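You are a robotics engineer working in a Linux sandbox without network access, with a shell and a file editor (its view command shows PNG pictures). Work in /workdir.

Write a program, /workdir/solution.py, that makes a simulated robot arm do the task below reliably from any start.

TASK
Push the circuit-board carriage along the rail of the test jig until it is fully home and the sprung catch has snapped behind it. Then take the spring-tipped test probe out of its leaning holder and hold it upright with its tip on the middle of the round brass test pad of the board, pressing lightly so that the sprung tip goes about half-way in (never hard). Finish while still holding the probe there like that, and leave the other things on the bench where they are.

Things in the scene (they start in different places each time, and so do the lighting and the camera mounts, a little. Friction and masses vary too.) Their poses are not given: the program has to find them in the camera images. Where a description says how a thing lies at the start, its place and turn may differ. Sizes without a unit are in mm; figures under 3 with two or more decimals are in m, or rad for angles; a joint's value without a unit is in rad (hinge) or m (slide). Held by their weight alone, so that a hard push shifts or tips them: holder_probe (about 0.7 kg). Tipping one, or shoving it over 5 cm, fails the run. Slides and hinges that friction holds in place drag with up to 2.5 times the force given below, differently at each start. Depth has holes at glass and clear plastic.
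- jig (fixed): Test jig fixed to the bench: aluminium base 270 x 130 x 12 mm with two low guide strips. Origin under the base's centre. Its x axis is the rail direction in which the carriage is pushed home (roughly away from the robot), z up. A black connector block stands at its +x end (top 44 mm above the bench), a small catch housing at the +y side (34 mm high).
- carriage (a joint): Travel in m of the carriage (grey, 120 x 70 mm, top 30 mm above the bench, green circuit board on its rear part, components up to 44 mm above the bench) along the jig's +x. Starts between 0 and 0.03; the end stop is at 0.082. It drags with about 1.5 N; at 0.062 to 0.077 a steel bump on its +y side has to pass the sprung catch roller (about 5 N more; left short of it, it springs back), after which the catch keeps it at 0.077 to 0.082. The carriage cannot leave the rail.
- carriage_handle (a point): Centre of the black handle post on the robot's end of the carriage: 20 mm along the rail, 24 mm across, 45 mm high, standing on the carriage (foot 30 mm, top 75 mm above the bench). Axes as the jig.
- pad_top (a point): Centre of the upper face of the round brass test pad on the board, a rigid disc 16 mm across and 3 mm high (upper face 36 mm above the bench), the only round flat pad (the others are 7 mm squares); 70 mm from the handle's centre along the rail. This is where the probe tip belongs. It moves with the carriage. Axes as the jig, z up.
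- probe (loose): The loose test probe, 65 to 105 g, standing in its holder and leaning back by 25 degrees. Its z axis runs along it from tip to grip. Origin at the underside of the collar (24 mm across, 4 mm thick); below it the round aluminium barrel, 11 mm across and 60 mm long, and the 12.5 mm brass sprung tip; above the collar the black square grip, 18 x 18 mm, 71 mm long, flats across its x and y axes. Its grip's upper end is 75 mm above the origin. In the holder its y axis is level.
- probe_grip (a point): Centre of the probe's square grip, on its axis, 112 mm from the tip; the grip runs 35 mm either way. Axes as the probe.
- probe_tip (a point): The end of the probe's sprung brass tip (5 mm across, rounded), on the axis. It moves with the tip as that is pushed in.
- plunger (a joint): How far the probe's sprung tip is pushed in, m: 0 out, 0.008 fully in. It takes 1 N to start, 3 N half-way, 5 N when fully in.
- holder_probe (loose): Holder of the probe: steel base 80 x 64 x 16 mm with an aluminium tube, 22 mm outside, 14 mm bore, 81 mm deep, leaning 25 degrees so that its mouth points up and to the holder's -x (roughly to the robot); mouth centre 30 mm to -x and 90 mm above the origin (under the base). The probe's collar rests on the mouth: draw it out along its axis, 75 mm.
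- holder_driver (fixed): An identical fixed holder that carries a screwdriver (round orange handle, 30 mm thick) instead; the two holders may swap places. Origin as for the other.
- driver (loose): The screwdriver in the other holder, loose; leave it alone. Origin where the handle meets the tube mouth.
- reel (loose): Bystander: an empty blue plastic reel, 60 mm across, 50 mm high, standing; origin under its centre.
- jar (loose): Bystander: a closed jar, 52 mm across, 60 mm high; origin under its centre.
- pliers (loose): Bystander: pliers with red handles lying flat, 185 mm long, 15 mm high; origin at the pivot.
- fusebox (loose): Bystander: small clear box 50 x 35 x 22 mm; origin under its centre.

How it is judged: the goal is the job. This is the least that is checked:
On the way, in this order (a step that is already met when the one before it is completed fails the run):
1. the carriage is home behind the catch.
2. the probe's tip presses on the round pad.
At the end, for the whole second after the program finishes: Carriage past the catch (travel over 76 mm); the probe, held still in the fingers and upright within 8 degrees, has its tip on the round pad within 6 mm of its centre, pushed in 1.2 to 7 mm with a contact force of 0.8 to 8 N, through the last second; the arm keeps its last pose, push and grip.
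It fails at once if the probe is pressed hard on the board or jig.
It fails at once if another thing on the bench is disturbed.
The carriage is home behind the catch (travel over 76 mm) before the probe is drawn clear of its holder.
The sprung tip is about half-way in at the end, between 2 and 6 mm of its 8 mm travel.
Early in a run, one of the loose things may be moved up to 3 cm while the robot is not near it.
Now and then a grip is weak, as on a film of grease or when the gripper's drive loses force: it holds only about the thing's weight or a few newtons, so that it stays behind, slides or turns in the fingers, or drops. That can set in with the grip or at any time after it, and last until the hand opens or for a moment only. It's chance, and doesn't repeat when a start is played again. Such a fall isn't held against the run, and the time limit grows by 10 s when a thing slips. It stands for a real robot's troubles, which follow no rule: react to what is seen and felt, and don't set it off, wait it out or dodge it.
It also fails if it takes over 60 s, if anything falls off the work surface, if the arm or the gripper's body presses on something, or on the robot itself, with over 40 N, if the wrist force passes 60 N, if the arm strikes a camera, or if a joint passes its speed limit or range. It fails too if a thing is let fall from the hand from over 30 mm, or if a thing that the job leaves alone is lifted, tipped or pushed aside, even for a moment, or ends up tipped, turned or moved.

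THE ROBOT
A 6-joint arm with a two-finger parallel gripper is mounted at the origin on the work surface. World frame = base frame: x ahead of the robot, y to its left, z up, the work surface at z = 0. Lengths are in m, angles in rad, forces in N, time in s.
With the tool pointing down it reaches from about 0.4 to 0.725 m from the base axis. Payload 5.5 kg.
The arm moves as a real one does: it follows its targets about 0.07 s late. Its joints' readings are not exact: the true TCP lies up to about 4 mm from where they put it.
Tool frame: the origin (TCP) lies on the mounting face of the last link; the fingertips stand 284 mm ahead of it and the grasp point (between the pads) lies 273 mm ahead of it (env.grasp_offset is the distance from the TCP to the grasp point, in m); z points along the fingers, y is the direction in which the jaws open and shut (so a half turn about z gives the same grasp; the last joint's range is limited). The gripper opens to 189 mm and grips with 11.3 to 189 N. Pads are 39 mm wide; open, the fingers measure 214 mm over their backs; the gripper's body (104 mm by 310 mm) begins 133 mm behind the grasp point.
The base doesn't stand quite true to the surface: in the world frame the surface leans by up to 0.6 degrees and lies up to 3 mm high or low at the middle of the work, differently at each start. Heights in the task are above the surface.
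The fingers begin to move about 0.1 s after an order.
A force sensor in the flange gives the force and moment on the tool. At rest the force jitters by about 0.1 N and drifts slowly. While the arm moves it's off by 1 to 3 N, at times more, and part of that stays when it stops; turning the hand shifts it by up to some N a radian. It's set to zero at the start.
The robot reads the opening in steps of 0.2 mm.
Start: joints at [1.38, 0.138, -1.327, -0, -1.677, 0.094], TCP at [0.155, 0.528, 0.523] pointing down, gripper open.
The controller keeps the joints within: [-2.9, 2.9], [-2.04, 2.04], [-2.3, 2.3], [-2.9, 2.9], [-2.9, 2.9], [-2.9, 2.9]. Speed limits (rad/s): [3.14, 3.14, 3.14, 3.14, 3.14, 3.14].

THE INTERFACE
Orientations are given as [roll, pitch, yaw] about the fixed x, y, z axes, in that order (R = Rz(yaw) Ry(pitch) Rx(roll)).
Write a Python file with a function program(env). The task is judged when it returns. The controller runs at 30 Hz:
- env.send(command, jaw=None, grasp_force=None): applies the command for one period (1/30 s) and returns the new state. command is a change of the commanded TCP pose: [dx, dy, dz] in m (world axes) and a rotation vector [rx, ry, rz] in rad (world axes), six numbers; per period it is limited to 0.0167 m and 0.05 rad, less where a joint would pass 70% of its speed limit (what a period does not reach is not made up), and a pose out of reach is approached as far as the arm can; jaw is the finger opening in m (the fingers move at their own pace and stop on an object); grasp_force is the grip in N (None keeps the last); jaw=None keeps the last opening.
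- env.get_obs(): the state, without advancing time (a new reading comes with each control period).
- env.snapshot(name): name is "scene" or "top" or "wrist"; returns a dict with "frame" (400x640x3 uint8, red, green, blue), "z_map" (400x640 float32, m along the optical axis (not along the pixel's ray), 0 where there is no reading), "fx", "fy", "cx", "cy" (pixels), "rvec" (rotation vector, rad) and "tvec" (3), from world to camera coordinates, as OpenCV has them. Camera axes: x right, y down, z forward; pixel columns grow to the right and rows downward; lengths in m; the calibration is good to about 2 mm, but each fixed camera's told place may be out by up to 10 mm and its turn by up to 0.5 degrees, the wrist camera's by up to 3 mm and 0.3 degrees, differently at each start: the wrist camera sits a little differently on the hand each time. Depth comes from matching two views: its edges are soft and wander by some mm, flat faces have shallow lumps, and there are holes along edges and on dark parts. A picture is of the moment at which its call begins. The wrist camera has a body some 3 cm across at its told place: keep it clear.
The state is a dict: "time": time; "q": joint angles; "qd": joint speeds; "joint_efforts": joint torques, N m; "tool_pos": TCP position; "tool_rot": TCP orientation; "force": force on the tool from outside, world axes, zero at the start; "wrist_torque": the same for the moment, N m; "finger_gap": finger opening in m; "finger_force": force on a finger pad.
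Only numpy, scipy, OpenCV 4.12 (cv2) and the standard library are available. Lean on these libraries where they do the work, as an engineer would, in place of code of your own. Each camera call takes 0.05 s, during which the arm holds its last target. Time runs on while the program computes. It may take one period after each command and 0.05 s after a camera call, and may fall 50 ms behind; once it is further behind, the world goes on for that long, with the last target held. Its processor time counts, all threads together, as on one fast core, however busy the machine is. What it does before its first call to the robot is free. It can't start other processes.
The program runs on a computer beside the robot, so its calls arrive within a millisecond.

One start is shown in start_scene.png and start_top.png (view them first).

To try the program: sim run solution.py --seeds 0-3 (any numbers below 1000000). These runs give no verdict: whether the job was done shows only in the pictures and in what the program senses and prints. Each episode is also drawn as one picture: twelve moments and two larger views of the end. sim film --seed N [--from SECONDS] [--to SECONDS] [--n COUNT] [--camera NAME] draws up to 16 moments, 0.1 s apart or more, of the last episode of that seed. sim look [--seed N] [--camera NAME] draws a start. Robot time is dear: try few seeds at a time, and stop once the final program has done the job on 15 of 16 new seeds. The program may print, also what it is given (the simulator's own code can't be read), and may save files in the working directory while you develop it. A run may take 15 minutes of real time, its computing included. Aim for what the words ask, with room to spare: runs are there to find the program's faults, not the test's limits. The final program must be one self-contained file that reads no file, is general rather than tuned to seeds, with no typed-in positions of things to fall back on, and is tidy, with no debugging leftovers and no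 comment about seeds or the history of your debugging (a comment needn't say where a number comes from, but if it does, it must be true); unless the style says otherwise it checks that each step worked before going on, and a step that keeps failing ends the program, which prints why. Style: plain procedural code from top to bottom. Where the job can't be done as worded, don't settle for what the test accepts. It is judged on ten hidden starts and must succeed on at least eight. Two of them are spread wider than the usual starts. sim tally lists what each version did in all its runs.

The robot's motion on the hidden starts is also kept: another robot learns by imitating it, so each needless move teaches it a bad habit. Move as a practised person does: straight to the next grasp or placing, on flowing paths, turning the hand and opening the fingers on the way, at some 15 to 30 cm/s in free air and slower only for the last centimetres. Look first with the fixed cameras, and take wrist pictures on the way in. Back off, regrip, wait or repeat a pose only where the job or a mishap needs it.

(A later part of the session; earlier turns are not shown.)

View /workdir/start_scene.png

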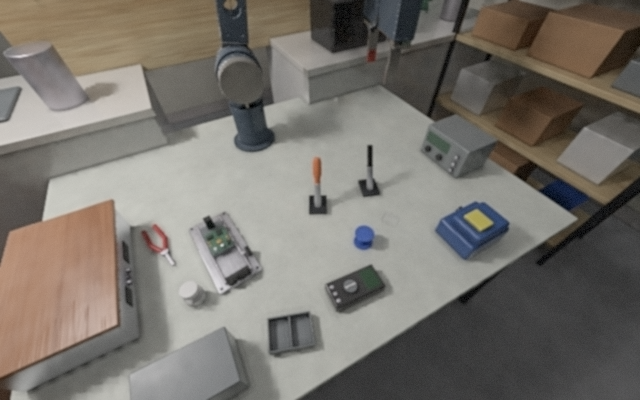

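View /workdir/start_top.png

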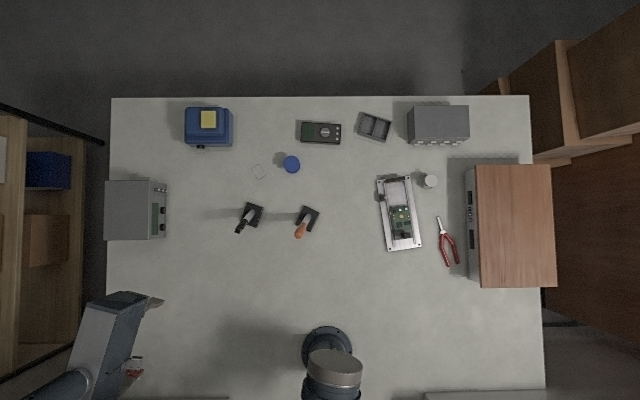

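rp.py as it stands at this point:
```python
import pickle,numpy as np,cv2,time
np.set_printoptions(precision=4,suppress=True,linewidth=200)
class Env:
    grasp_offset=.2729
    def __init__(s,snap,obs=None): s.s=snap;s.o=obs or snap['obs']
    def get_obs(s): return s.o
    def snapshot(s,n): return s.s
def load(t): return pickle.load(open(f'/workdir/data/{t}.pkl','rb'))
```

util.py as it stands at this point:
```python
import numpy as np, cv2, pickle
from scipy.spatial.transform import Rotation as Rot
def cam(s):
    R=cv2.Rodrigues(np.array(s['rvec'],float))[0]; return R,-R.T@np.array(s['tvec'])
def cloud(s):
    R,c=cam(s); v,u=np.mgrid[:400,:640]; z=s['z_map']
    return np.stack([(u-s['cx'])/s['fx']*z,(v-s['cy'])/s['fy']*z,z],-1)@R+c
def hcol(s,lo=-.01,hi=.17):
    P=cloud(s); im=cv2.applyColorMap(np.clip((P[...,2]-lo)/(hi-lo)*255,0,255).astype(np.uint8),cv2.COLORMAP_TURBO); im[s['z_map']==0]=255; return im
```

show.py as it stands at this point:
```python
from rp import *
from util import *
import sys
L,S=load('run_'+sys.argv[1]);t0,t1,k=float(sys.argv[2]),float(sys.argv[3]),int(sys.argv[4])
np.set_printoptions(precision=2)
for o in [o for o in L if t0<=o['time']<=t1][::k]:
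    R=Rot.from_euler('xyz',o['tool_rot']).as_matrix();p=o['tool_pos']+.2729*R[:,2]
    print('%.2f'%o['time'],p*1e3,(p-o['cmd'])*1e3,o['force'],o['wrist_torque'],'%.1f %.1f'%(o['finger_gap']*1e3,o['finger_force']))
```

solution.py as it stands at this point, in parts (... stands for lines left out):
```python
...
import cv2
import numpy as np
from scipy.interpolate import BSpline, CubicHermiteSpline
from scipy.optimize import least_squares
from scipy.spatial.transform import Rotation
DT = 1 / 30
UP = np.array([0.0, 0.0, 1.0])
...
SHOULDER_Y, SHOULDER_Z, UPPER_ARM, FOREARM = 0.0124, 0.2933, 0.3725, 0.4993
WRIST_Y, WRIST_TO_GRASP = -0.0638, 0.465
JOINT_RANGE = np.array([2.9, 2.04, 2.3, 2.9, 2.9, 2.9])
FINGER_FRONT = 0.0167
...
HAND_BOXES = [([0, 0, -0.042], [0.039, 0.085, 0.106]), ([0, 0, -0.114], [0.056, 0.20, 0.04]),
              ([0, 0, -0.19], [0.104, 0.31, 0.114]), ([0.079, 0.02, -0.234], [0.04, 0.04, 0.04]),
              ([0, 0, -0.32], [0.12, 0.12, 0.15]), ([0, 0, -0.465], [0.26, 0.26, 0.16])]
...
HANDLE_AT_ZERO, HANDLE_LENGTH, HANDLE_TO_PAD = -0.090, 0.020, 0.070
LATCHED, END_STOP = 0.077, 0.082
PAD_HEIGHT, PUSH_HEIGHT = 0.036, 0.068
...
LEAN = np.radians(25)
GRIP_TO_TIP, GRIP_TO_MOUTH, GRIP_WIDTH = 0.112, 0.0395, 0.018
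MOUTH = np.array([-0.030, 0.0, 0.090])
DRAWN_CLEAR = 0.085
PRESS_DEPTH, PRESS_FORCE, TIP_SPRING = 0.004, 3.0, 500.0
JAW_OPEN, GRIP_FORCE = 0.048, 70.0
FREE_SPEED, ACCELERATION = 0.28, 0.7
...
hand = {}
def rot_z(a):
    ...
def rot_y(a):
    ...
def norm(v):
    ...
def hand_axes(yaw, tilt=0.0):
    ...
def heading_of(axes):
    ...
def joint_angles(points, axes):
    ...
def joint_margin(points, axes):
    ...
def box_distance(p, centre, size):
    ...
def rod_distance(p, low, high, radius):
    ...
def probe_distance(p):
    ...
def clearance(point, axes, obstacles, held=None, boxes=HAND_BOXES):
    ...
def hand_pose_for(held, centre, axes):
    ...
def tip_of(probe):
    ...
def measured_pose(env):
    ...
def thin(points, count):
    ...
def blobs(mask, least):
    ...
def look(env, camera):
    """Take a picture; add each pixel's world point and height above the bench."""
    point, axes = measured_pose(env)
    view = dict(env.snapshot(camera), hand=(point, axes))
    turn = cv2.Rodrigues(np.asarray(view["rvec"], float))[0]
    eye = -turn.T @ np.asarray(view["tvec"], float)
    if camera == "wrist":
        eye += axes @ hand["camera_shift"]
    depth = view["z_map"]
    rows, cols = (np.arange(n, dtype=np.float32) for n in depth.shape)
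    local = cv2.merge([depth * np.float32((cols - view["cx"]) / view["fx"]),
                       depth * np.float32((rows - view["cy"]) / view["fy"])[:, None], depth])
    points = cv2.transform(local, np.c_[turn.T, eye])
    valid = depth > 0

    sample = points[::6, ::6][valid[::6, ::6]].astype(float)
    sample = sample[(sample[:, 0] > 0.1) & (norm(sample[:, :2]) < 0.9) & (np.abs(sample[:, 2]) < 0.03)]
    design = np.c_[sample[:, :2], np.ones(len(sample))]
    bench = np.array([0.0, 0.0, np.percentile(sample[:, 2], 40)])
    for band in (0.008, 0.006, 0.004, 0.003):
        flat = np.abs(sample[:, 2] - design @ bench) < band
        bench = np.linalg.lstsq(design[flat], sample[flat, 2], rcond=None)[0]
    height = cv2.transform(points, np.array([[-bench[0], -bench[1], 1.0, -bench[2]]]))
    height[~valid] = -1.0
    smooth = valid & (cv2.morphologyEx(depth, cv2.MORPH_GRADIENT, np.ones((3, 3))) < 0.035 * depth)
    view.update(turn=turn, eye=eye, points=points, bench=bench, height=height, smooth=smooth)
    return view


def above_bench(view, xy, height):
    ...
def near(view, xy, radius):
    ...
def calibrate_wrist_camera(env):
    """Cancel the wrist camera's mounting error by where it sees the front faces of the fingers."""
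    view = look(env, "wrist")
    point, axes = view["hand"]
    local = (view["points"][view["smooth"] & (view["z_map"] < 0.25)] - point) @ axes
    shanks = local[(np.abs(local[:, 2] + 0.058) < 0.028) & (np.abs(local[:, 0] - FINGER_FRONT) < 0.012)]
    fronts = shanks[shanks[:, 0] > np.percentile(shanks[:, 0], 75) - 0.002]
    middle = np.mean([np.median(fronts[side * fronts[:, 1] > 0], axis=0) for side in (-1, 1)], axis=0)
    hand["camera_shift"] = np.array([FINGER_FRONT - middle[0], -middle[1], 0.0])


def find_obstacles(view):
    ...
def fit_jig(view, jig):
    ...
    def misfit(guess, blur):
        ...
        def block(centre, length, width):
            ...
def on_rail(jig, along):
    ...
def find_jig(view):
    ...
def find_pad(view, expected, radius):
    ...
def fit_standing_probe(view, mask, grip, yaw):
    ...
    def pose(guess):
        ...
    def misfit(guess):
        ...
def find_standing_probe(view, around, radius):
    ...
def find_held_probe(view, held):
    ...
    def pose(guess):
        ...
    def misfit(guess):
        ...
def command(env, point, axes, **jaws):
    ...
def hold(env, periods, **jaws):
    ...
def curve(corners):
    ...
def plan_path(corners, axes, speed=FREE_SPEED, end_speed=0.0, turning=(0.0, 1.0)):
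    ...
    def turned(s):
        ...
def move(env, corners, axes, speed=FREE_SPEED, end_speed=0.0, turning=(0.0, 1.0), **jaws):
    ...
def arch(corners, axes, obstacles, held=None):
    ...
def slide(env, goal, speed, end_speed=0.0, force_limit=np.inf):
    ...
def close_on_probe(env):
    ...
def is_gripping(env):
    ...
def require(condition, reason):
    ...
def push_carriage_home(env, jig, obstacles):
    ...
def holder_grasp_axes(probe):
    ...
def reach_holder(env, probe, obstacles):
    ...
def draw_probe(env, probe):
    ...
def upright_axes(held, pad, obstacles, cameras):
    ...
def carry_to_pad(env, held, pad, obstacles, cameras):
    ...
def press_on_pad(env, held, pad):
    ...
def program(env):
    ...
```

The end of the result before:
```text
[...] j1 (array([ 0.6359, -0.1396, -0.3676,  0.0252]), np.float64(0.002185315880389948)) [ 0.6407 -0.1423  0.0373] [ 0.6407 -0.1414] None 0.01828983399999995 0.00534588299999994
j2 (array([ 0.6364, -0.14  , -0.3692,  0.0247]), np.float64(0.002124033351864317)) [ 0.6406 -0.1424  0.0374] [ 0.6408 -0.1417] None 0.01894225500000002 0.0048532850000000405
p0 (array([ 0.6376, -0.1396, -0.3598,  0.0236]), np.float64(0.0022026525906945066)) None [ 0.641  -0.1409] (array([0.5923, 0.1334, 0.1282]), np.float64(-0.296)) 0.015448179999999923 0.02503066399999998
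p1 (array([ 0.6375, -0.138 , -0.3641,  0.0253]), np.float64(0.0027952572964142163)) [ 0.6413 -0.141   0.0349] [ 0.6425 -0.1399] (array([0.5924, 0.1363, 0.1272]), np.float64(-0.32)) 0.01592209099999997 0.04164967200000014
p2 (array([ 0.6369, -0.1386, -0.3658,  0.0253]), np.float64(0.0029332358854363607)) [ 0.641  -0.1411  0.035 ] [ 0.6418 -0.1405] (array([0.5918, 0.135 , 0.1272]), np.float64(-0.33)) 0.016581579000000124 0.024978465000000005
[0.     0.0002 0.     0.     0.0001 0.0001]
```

```bash
cd /workdir; cat solution.py wrap.py > dev.py; sim run dev.py --seeds 2-5
```

```text
seed 2: ran (17.18 s)
  peaks (forces smoothed over 0.04 s; joint_speed as a share of its limit): {'wrist_N': 9.41, 'joint_speed': 0.26}
  printed:
    DBG [ 0.0016 -0.0016  0.    ] [ 0.5402 -0.2311 -0.6378  0.0193] [0.549  0.2576 0.1378] -0.6936663020820966
    DBG [0.5374 0.2546 0.1269] -0.6063006529359329
    DBG (array([-0.0013,  0.    ,  0.0019]), array([0.0243, 0.    , 0.1109]))
    DBG (array([-0.0013,  0.    ,  0.0018]), array([0.0245, 0.    , 0.1108])) [ 0.5792 -0.2729  0.0336] [ 0.5806 -0.273   0.0339]
    DBG force 2.9944431699697978 depth 0.004193375014359707 [ 0.0003  0.     -0.0001]
    log 09190
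seed 3: ran (17.45 s)
  peaks (forces smoothed over 0.04 s; joint_speed as a share of its limit): {'wrist_N': 10.37, 'joint_speed': 0.33}
  printed:
    DBG [-0.0005 -0.0009  0.    ] [ 0.5385 -0.2623  0.072   0.0015] [0.3688 0.2214 0.1216] 0.18888653874840655
    DBG [0.3685 0.2194 0.1241] 0.2987592060559583
    DBG (array([-0.0015,  0.    ,  0.002 ]), array([0.0266, 0.    , 0.1104]))
    DBG (array([-0.0015,  0.    ,  0.002 ]), array([0.0262, 0.    , 0.1105])) [ 0.5977 -0.2538  0.0344] [ 0.5988 -0.2543  0.0349]
    DBG force 2.4327191662076095 depth 0.004237648192535581 [-0.  0. -0.]
    log 89341
seed 4: ran (15.02 s)
  peaks (forces smoothed over 0.04 s; joint_speed as a share of its limit): {'wrist_N': 9.21, 'joint_speed': 0.4}
  printed:
    DBG [-0.0008 -0.0006  0.    ] [ 0.5578 -0.0384 -0.108   0.0196] [0.4106 0.1403 0.1208] 0.4639843540511615
    DBG [0.4183 0.1324 0.125 ] 0.5197518971773119
    DBG (array([0.0009, 0.    , 0.0019]), array([0.0245, 0.    , 0.1114]))
    DBG (array([0.001 , 0.    , 0.0018]), array([0.0246, 0.    , 0.1112])) [ 0.6249 -0.05    0.035 ] [ 0.6249 -0.0522  0.0349]
    DBG force 2.7252499911184427 depth 0.003564378984860478 [-0.0008  0.     -0.0006]
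    log 91887
seed 5: ran (16.65 s)
  peaks (forces smoothed over 0.04 s; joint_speed as a share of its limit): {'wrist_N': 9.75, 'joint_speed': 0.33}
  printed:
    DBG [-0.0029 -0.002   0.    ] [ 0.6186 -0.1887 -0.0981  0.004 ] [0.4677 0.1652 0.1229] -0.4111589883978465
    DBG [0.4694 0.1696 0.1275] -0.5587654092138478
    DBG (array([-0.0001,  0.    ,  0.0025]), array([0.0254, 0.    , 0.1115]))
    DBG (array([0.0001, 0.    , 0.0025]), array([0.0258, 0.    , 0.1115])) [ 0.6795 -0.1999  0.0337] [ 0.683  -0.1987  0.0347]
    DBG force 2.5353398526770023 depth 0.00443343169976762 [-0.      0.     -0.0001]
    log 75662
seed 2 drawn, picture: /workdir/pics/film_12_2.png
seed 3 drawn, picture: /workdir/pics/film_12_3.png
seed 4 drawn, picture: /workdir/pics/film_12_4.png
seed 5 drawn, picture: /workdir/pics/film_12_5.png
4 run
```

```bash
cd /workdir; cat > ends.py <<'E'
from rp import *
from solution import *
import sys
T=[]
for t in sys.argv[1:]:
    L,S=load('run_'+t);row=[]
    hand['camera_shift']=np.zeros(3)
    s=S[-1];v=look(Env(s),'wrist');p,R=v['hand'];tip=p-.108*UP
    for s,h in ((S[-1],30),(S[-2],45)):
        v=look(Env(s),s['name']);c=v['turn']@(tip+(0 if h==30 else .04*UP)-v['eye']);u,w=c[0]/c[2]*v['fx']+v['cx'],c[1]/c[2]*v['fy']+v['cy']
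        row.append(cv2.resize(cv2.getRectSubPix(s['frame'],(2*h,2*h),(u,w))[...,::-1],(240,240),interpolation=2))
    im=np.hstack(row);cv2.putText(im,t,(5,20),0,.6,(0,255,255),2);T.append(im)
while len(T)%4:T.append(T[0]*0)
cv2.imwrite('m.png',np.vstack([np.hstack(T[i:i+4]) for i in range(0,len(T),4)]))
E
cat > plot.py <<'E'
from rp import *
from util import *
import sys
rows=[]
for t in sys.argv[1:]:
    L,S=load('run_'+t);T=np.array([o['time'] for o in L]);R=Rot.from_euler('xyz',[o['tool_rot'] for o in L]).as_matrix();p=np.array([o['tool_pos'] for o in L])+.2729*R[:,:,2]
    im=np.full((400,1800,3),255,np.uint8);X=T/max(18,T[-1])*1800
    def pl(y,c):cv2.polylines(im,[np.c_[X,y].astype(np.int32)],False,c,1,16)
    for k in range(int(T[-1])+1):cv2.putText(im,str(k),(int(k/max(18,T[-1])*1800),398),0,.4,(0,0,0))
    for s in S:x=int(s['obs']['time']/max(18,T[-1])*1800);cv2.line(im,(x,0),(x,400),(200,200,200))
    pl(385-np.r_[0,np.linalg.norm(np.diff(p,axis=0),axis=1)/np.diff(T)]*400,(0,0,0));pl(385-p[:,2]*500,(200,0,200))
    F=np.array([o['force'] for o in L])
    for i,c in enumerate([(0,0,255),(0,160,0),(255,0,0)]):pl(115-F[:,i]*6,c)
    cv2.putText(im,t,(5,20),0,.6,(0,0,0),2);rows.append(im)
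cv2.imwrite('m2.png',np.vstack(rows))
E
python3 ends.py 09190 89341 91887 75662; python3 plot.py 09190 89341 91887 75662; python3 show.py 89341 13 15.5 1
```

View /workdir/m.png

View /workdir/m2.png

```text
13.07 [ 602.58 -252.13  187.79] [2.97 0.81 7.14] [ 0.78 -1.54 -0.51] [ 0.39 -0.84 -0.  ] 17.6 70.0
13.10 [ 602.35 -252.18  186.23] [2.58 0.84 8.19] [ 0.22 -1.6   1.42] [ 0.41 -0.72 -0.02] 17.6 70.0
13.13 [ 602.16 -252.37  183.57] [2.25 0.72 8.13] [ 0.36 -1.63  0.59] [ 0.43 -0.79 -0.01] 17.6 70.0
13.17 [ 602.01 -252.71  180.26] [1.97 0.46 7.42] [ 0.42 -1.31 -1.  ] [ 0.43 -0.85 -0.02] 17.6 70.0
13.20 [ 601.79 -253.04  176.69] [1.63 0.19 6.46] [ 0.53 -1.45 -1.74] [ 0.41 -0.89  0.01] 17.6 70.0
13.23 [ 601.47 -253.41  173.05] [ 1.2  -0.12  5.41] [-0.16 -2.79 -2.18] [ 0.39 -0.88 -0.  ] 17.6 70.0
13.27 [ 601.13 -253.81  169.56] [ 0.77 -0.47  4.53] [-0.4  -2.41 -4.17] [ 0.44 -0.92  0.01] 17.6 70.0
13.30 [ 600.84 -254.1   166.38] [ 0.41 -0.72  3.96] [-0.51 -2.67 -2.94] [ 0.4  -0.86  0.  ] 17.6 70.0
13.33 [ 600.65 -254.36  163.56] [ 0.16 -0.95  3.75] [-0.21 -2.25 -1.95] [ 0.41 -0.87  0.  ] 17.6 70.0
13.37 [ 600.51 -254.54  160.92] [-0.   -1.12  3.28] [ 1.28 -2.59 -1.6 ] [ 0.4  -0.89 -0.01] 17.6 70.0
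13.40 [ 600.46 -254.69  158.58] [-0.06 -1.26  2.39] [-0.13 -2.3  -2.59] [ 0.42 -0.9  -0.01] 17.6 70.0
13.43 [ 600.37 -254.81  156.73] [-0.15 -1.38  1.24] [ 0.96 -2.36 -3.35] [ 0.44 -0.92 -0.  ] 17.6 70.0
13.47 [ 600.29 -254.88  155.58] [-0.23 -1.45  0.42] [ 0.97 -1.9  -3.43] [ 0.45 -0.92 -0.  ] 17.6 70.0
13.50 [ 600.24 -254.91  155.03] [-0.29 -1.48  0.2 ] [ 0.93 -1.44 -2.87] [ 0.43 -0.89  0.  ] 17.6 70.0
13.53 [ 600.2  -254.93  154.86] [-0.32 -1.5   0.36] [ 0.59 -1.58 -2.32] [ 0.42 -0.86 -0.01] 17.6 70.0
13.57 [ 600.26 -254.87  154.77] [-0.26 -1.44  0.61] [ 0.29 -1.86 -2.05] [ 0.36 -0.85  0.  ] 17.6 70.0
13.60 [ 600.36 -254.59  154.59] [-0.16 -1.16  0.76] [ 0.78 -1.89 -2.65] [ 0.43 -0.87 -0.01] 17.6 70.0
13.63 [ 600.46 -254.38  154.36] [-0.06 -0.95  0.87] [ 0.99 -1.44 -1.93] [ 0.43 -0.87 -0.01] 17.6 70.0
13.67 [ 600.55 -254.22  154.11] [ 0.03 -0.79  0.95] [ 0.93 -1.61 -1.65] [ 0.44 -0.86 -0.01] 17.6 70.0
13.70 [ 600.58 -254.09  153.83] [ 0.06 -0.66  1.  ] [ 0.76 -1.73 -1.55] [ 0.42 -0.86 -0.01] 17.6 70.0
13.73 [ 600.61 -254.03  153.54] [ 0.08 -0.6   1.04] [ 0.37 -2.25 -1.81] [ 0.41 -0.86 -0.01] 17.6 70.0
13.77 [ 600.64 -253.93  153.18] [ 0.12 -0.5   1.02] [-0.27 -2.34 -1.23] [ 0.41 -0.85  0.01] 17.6 70.0
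13.80 [ 600.66 -253.84  152.84] [ 0.13 -0.41  1.01] [-0.07 -1.98 -1.06] [ 0.41 -0.87  0.  ] 17.6 70.0
13.83 [ 600.69 -253.76  152.51] [ 0.16 -0.34  1.01] [ 0.89 -1.87 -1.41] [ 0.41 -0.87 -0.01] 17.6 70.0
13.87 [ 600.67 -253.7   152.17] [ 0.15 -0.27  1.  ] [ 0.45 -2.   -1.99] [ 0.42 -0.85 -0.01] 17.6 70.0
13.90 [ 600.7  -253.68  151.84] [ 0.17 -0.25  1.01] [ 0.22 -1.82 -1.99] [ 0.42 -0.86 -0.01] 17.6 70.0
13.93 [ 600.7  -253.63  151.5 ] [ 0.17 -0.21  1.  ] [ 0.31 -1.64 -1.68] [ 0.41 -0.85 -0.  ] 17.6 70.0
13.97 [ 600.68 -253.63  151.15] [ 0.16 -0.2   0.99] [ 0.45 -1.81 -1.79] [ 0.41 -0.86 -0.01] 17.6 70.0
14.00 [ 600.7  -253.59  150.8 ] [ 0.18 -0.16  0.98] [ 0.3  -1.53 -1.5 ] [ 0.41 -0.88 -0.01] 17.6 70.0
14.03 [ 600.69 -253.53  150.44] [ 0.16 -0.1   0.95] [ 0.01 -1.5  -1.64] [ 0.41 -0.85  0.  ] 17.6 70.0
14.07 [ 600.69 -253.52  150.12] [ 0.17 -0.09  0.96] [-0.23 -1.5  -1.77] [ 0.4  -0.85 -0.01] 17.6 70.0
14.10 [ 600.72 -253.5   149.8 ] [ 0.2  -0.07  0.97] [ 0.06 -1.38 -1.8 ] [ 0.41 -0.85 -0.  ] 17.6 70.0
14.13 [ 600.74 -253.51  149.47] [ 0.21 -0.08  0.97] [-0.   -1.46 -1.93] [ 0.42 -0.85  0.  ] 17.6 70.0
14.17 [ 600.71 -253.47  149.1 ] [ 0.19 -0.04  0.94] [ 0.21 -1.33 -1.84] [ 0.41 -0.86  0.  ] 17.6 70.0
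14.20 [ 600.71 -253.48  148.77] [ 0.19 -0.05  0.95] [ 0.55 -1.49 -2.12] [ 0.41 -0.87 -0.01] 17.6 70.0
14.23 [ 600.72 -253.46  148.42] [ 0.19 -0.03  0.92] [ 0.72 -1.79 -2.02] [ 0.4  -0.87 -0.01] 17.6 70.0
14.27 [ 600.72 -253.45  148.11] [ 0.19 -0.02  0.95] [ 0.16 -1.56 -1.32] [ 0.38 -0.81 -0.01] 17.6 70.0
14.30 [ 600.73 -253.46  147.8 ] [ 0.2  -0.03  0.97] [ 0.7 -1.7 -0.8] [ 0.39 -0.77 -0.01] 17.6 70.0
14.33 [ 600.71 -253.46  147.49] [ 0.19 -0.03  0.99] [ 0.64 -1.51 -0.31] [ 0.39 -0.77 -0.01] 17.6 70.0
14.37 [ 600.72 -253.49  147.19] [ 0.2  -0.06  1.03] [ 0.83 -1.89 -0.4 ] [ 0.41 -0.74 -0.01] 17.6 70.0
14.40 [ 600.71 -253.49  146.87] [ 0.19 -0.06  1.04] [ 0.64 -2.15 -0.3 ] [ 0.43 -0.73 -0.01] 17.6 70.0
14.43 [ 600.7  -253.5   146.54] [ 0.18 -0.08  1.05] [ 1.   -1.72  0.04] [ 0.45 -0.73 -0.03] 17.6 70.0
14.47 [ 600.73 -253.51  146.24] [ 0.21 -0.08  1.08] [ 0.5  -1.52  0.31] [ 0.46 -0.71 -0.01] 17.6 70.0
14.50 [ 600.7  -253.54  145.88] [ 0.18 -0.11  1.05] [ 0.28 -1.22  0.05] [ 0.46 -0.7  -0.04] 17.6 70.0
14.53 [ 600.72 -253.52  145.56] [ 0.19 -0.09  1.07] [ 0.03 -1.13  0.5 ] [ 0.49 -0.68 -0.04] 17.6 70.0
14.57 [ 600.7  -253.53  145.23] [ 0.18 -0.1   1.06] [ 0.15 -1.5   0.53] [ 0.49 -0.68 -0.04] 17.6 70.0
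14.60 [ 600.69 -253.55  144.89] [ 0.17 -0.12  1.06] [-0.23 -1.38  0.71] [ 0.51 -0.67 -0.05] 17.6 70.0
14.63 [ 600.71 -253.55  144.59] [ 0.18 -0.12  0.76] [-0.32 -1.39  0.21] [ 0.53 -0.65 -0.05] 17.6 70.0
14.67 [ 600.69 -253.55  144.37] [ 0.17 -0.12  0.54] [ 0.07 -1.04  0.2 ] [ 0.54 -0.66 -0.03] 17.6 70.0
14.70 [ 600.71 -253.56  144.31] [ 0.19 -0.13  0.48] [-0.18 -0.89  0.67] [ 0.54 -0.66 -0.05] 17.6 70.0
14.73 [ 600.69 -253.55  144.32] [ 0.16 -0.12  0.49] [-0.14 -0.87  0.77] [ 0.55 -0.66 -0.05] 17.6 70.0
14.77 [ 600.69 -253.54  144.3 ] [ 0.16 -0.11  0.48] [-0.31 -1.1   0.64] [ 0.54 -0.66 -0.04] 17.6 70.0
14.80 [ 600.7  -253.57  144.31] [ 0.17 -0.14  0.48] [-0.03 -0.99  0.85] [ 0.53 -0.66 -0.03] 17.6 70.0
14.83 [ 600.71 -253.57  144.32] [ 0.18 -0.14  0.49] [-0.41 -0.94  0.74] [ 0.53 -0.66 -0.05] 17.6 70.0
14.87 [ 600.71 -253.44  144.27] [ 0.19 -0.01  0.44] [-0.29 -2.03  0.78] [ 0.19 -0.65  0.01] 17.6 70.0
14.90 [ 600.73 -253.33  144.25] [0.21 0.1  0.42] [-0.41 -2.25  0.72] [ 0.05 -0.62  0.03] 17.6 70.0
14.93 [ 600.74 -253.33  144.24] [0.22 0.09 0.41] [-0.08 -1.99  0.9 ] [ 0.08 -0.64  0.03] 17.6 70.0
14.97 [ 600.72 -253.36  144.24] [0.2  0.07 0.41] [-0.3 -2.   0.9] [ 0.07 -0.63  0.02] 17.6 70.0
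15.00 [ 600.74 -253.34  144.26] [0.22 0.09 0.43] [-0.26 -1.99  0.88] [ 0.07 -0.64  0.04] 17.6 70.0
15.08 [ 600.75 -253.35  144.27] [0.22 0.08 0.44] [-0.37 -2.02  0.88] [ 0.08 -0.64  0.03] 17.6 70.0
15.12 [ 600.74 -253.35  144.23] [0.21 0.08 0.4 ] [-0.15 -2.19  0.81] [ 0.08 -0.63  0.03] 17.6 70.0
15.15 [ 600.73 -253.34  144.24] [0.21 0.09 0.41] [-0.09 -2.01  0.9 ] [ 0.07 -0.63  0.04] 17.6 70.0
15.18 [ 600.74 -253.35  144.24] [0.22 0.08 0.41] [-0.21 -2.04  0.86] [ 0.09 -0.62  0.02] 17.6 70.0
15.22 [ 600.74 -253.33  144.22] [0.22 0.1  0.4 ] [-0.2  -2.21  0.84] [ 0.08 -0.63  0.03] 17.6 70.0
15.25 [ 600.74 -253.33  144.22] [0.22 0.1  0.4 ] [-0.21 -1.92  0.96] [ 0.09 -0.63  0.04] 17.6 70.0
15.28 [ 600.74 -253.34  144.23] [0.22 0.09 0.4 ] [-0.1  -2.22  0.76] [ 0.09 -0.64  0.02] 17.6 70.0
15.32 [ 600.76 -253.3   144.24] [0.23 0.13 0.41] [-0.18 -2.05  0.77] [ 0.08 -0.63  0.02] 17.6 70.0
15.35 [ 600.74 -253.36  144.28] [0.22 0.07 0.45] [-0.18 -2.17  0.78] [ 0.08 -0.63  0.03] 17.6 70.0
15.38 [ 600.74 -253.33  144.26] [0.21 0.1  0.43] [-0.11 -2.16  0.97] [ 0.09 -0.63  0.04] 17.6 70.0
15.42 [ 600.75 -253.32  144.24] [0.23 0.11 0.41] [-0.08 -2.04  0.94] [ 0.07 -0.63  0.03] 17.6 70.0
15.45 [ 600.75 -253.35  144.25] [0.23 0.08 0.42] [-0.29 -2.09  0.88] [ 0.08 -0.64  0.02] 17.6 70.0
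15.48 [ 600.75 -253.32  144.25] [0.22 0.11 0.42] [-0.21 -2.03  0.75] [ 0.09 -0.64  0.03] 17.6 70.0
```

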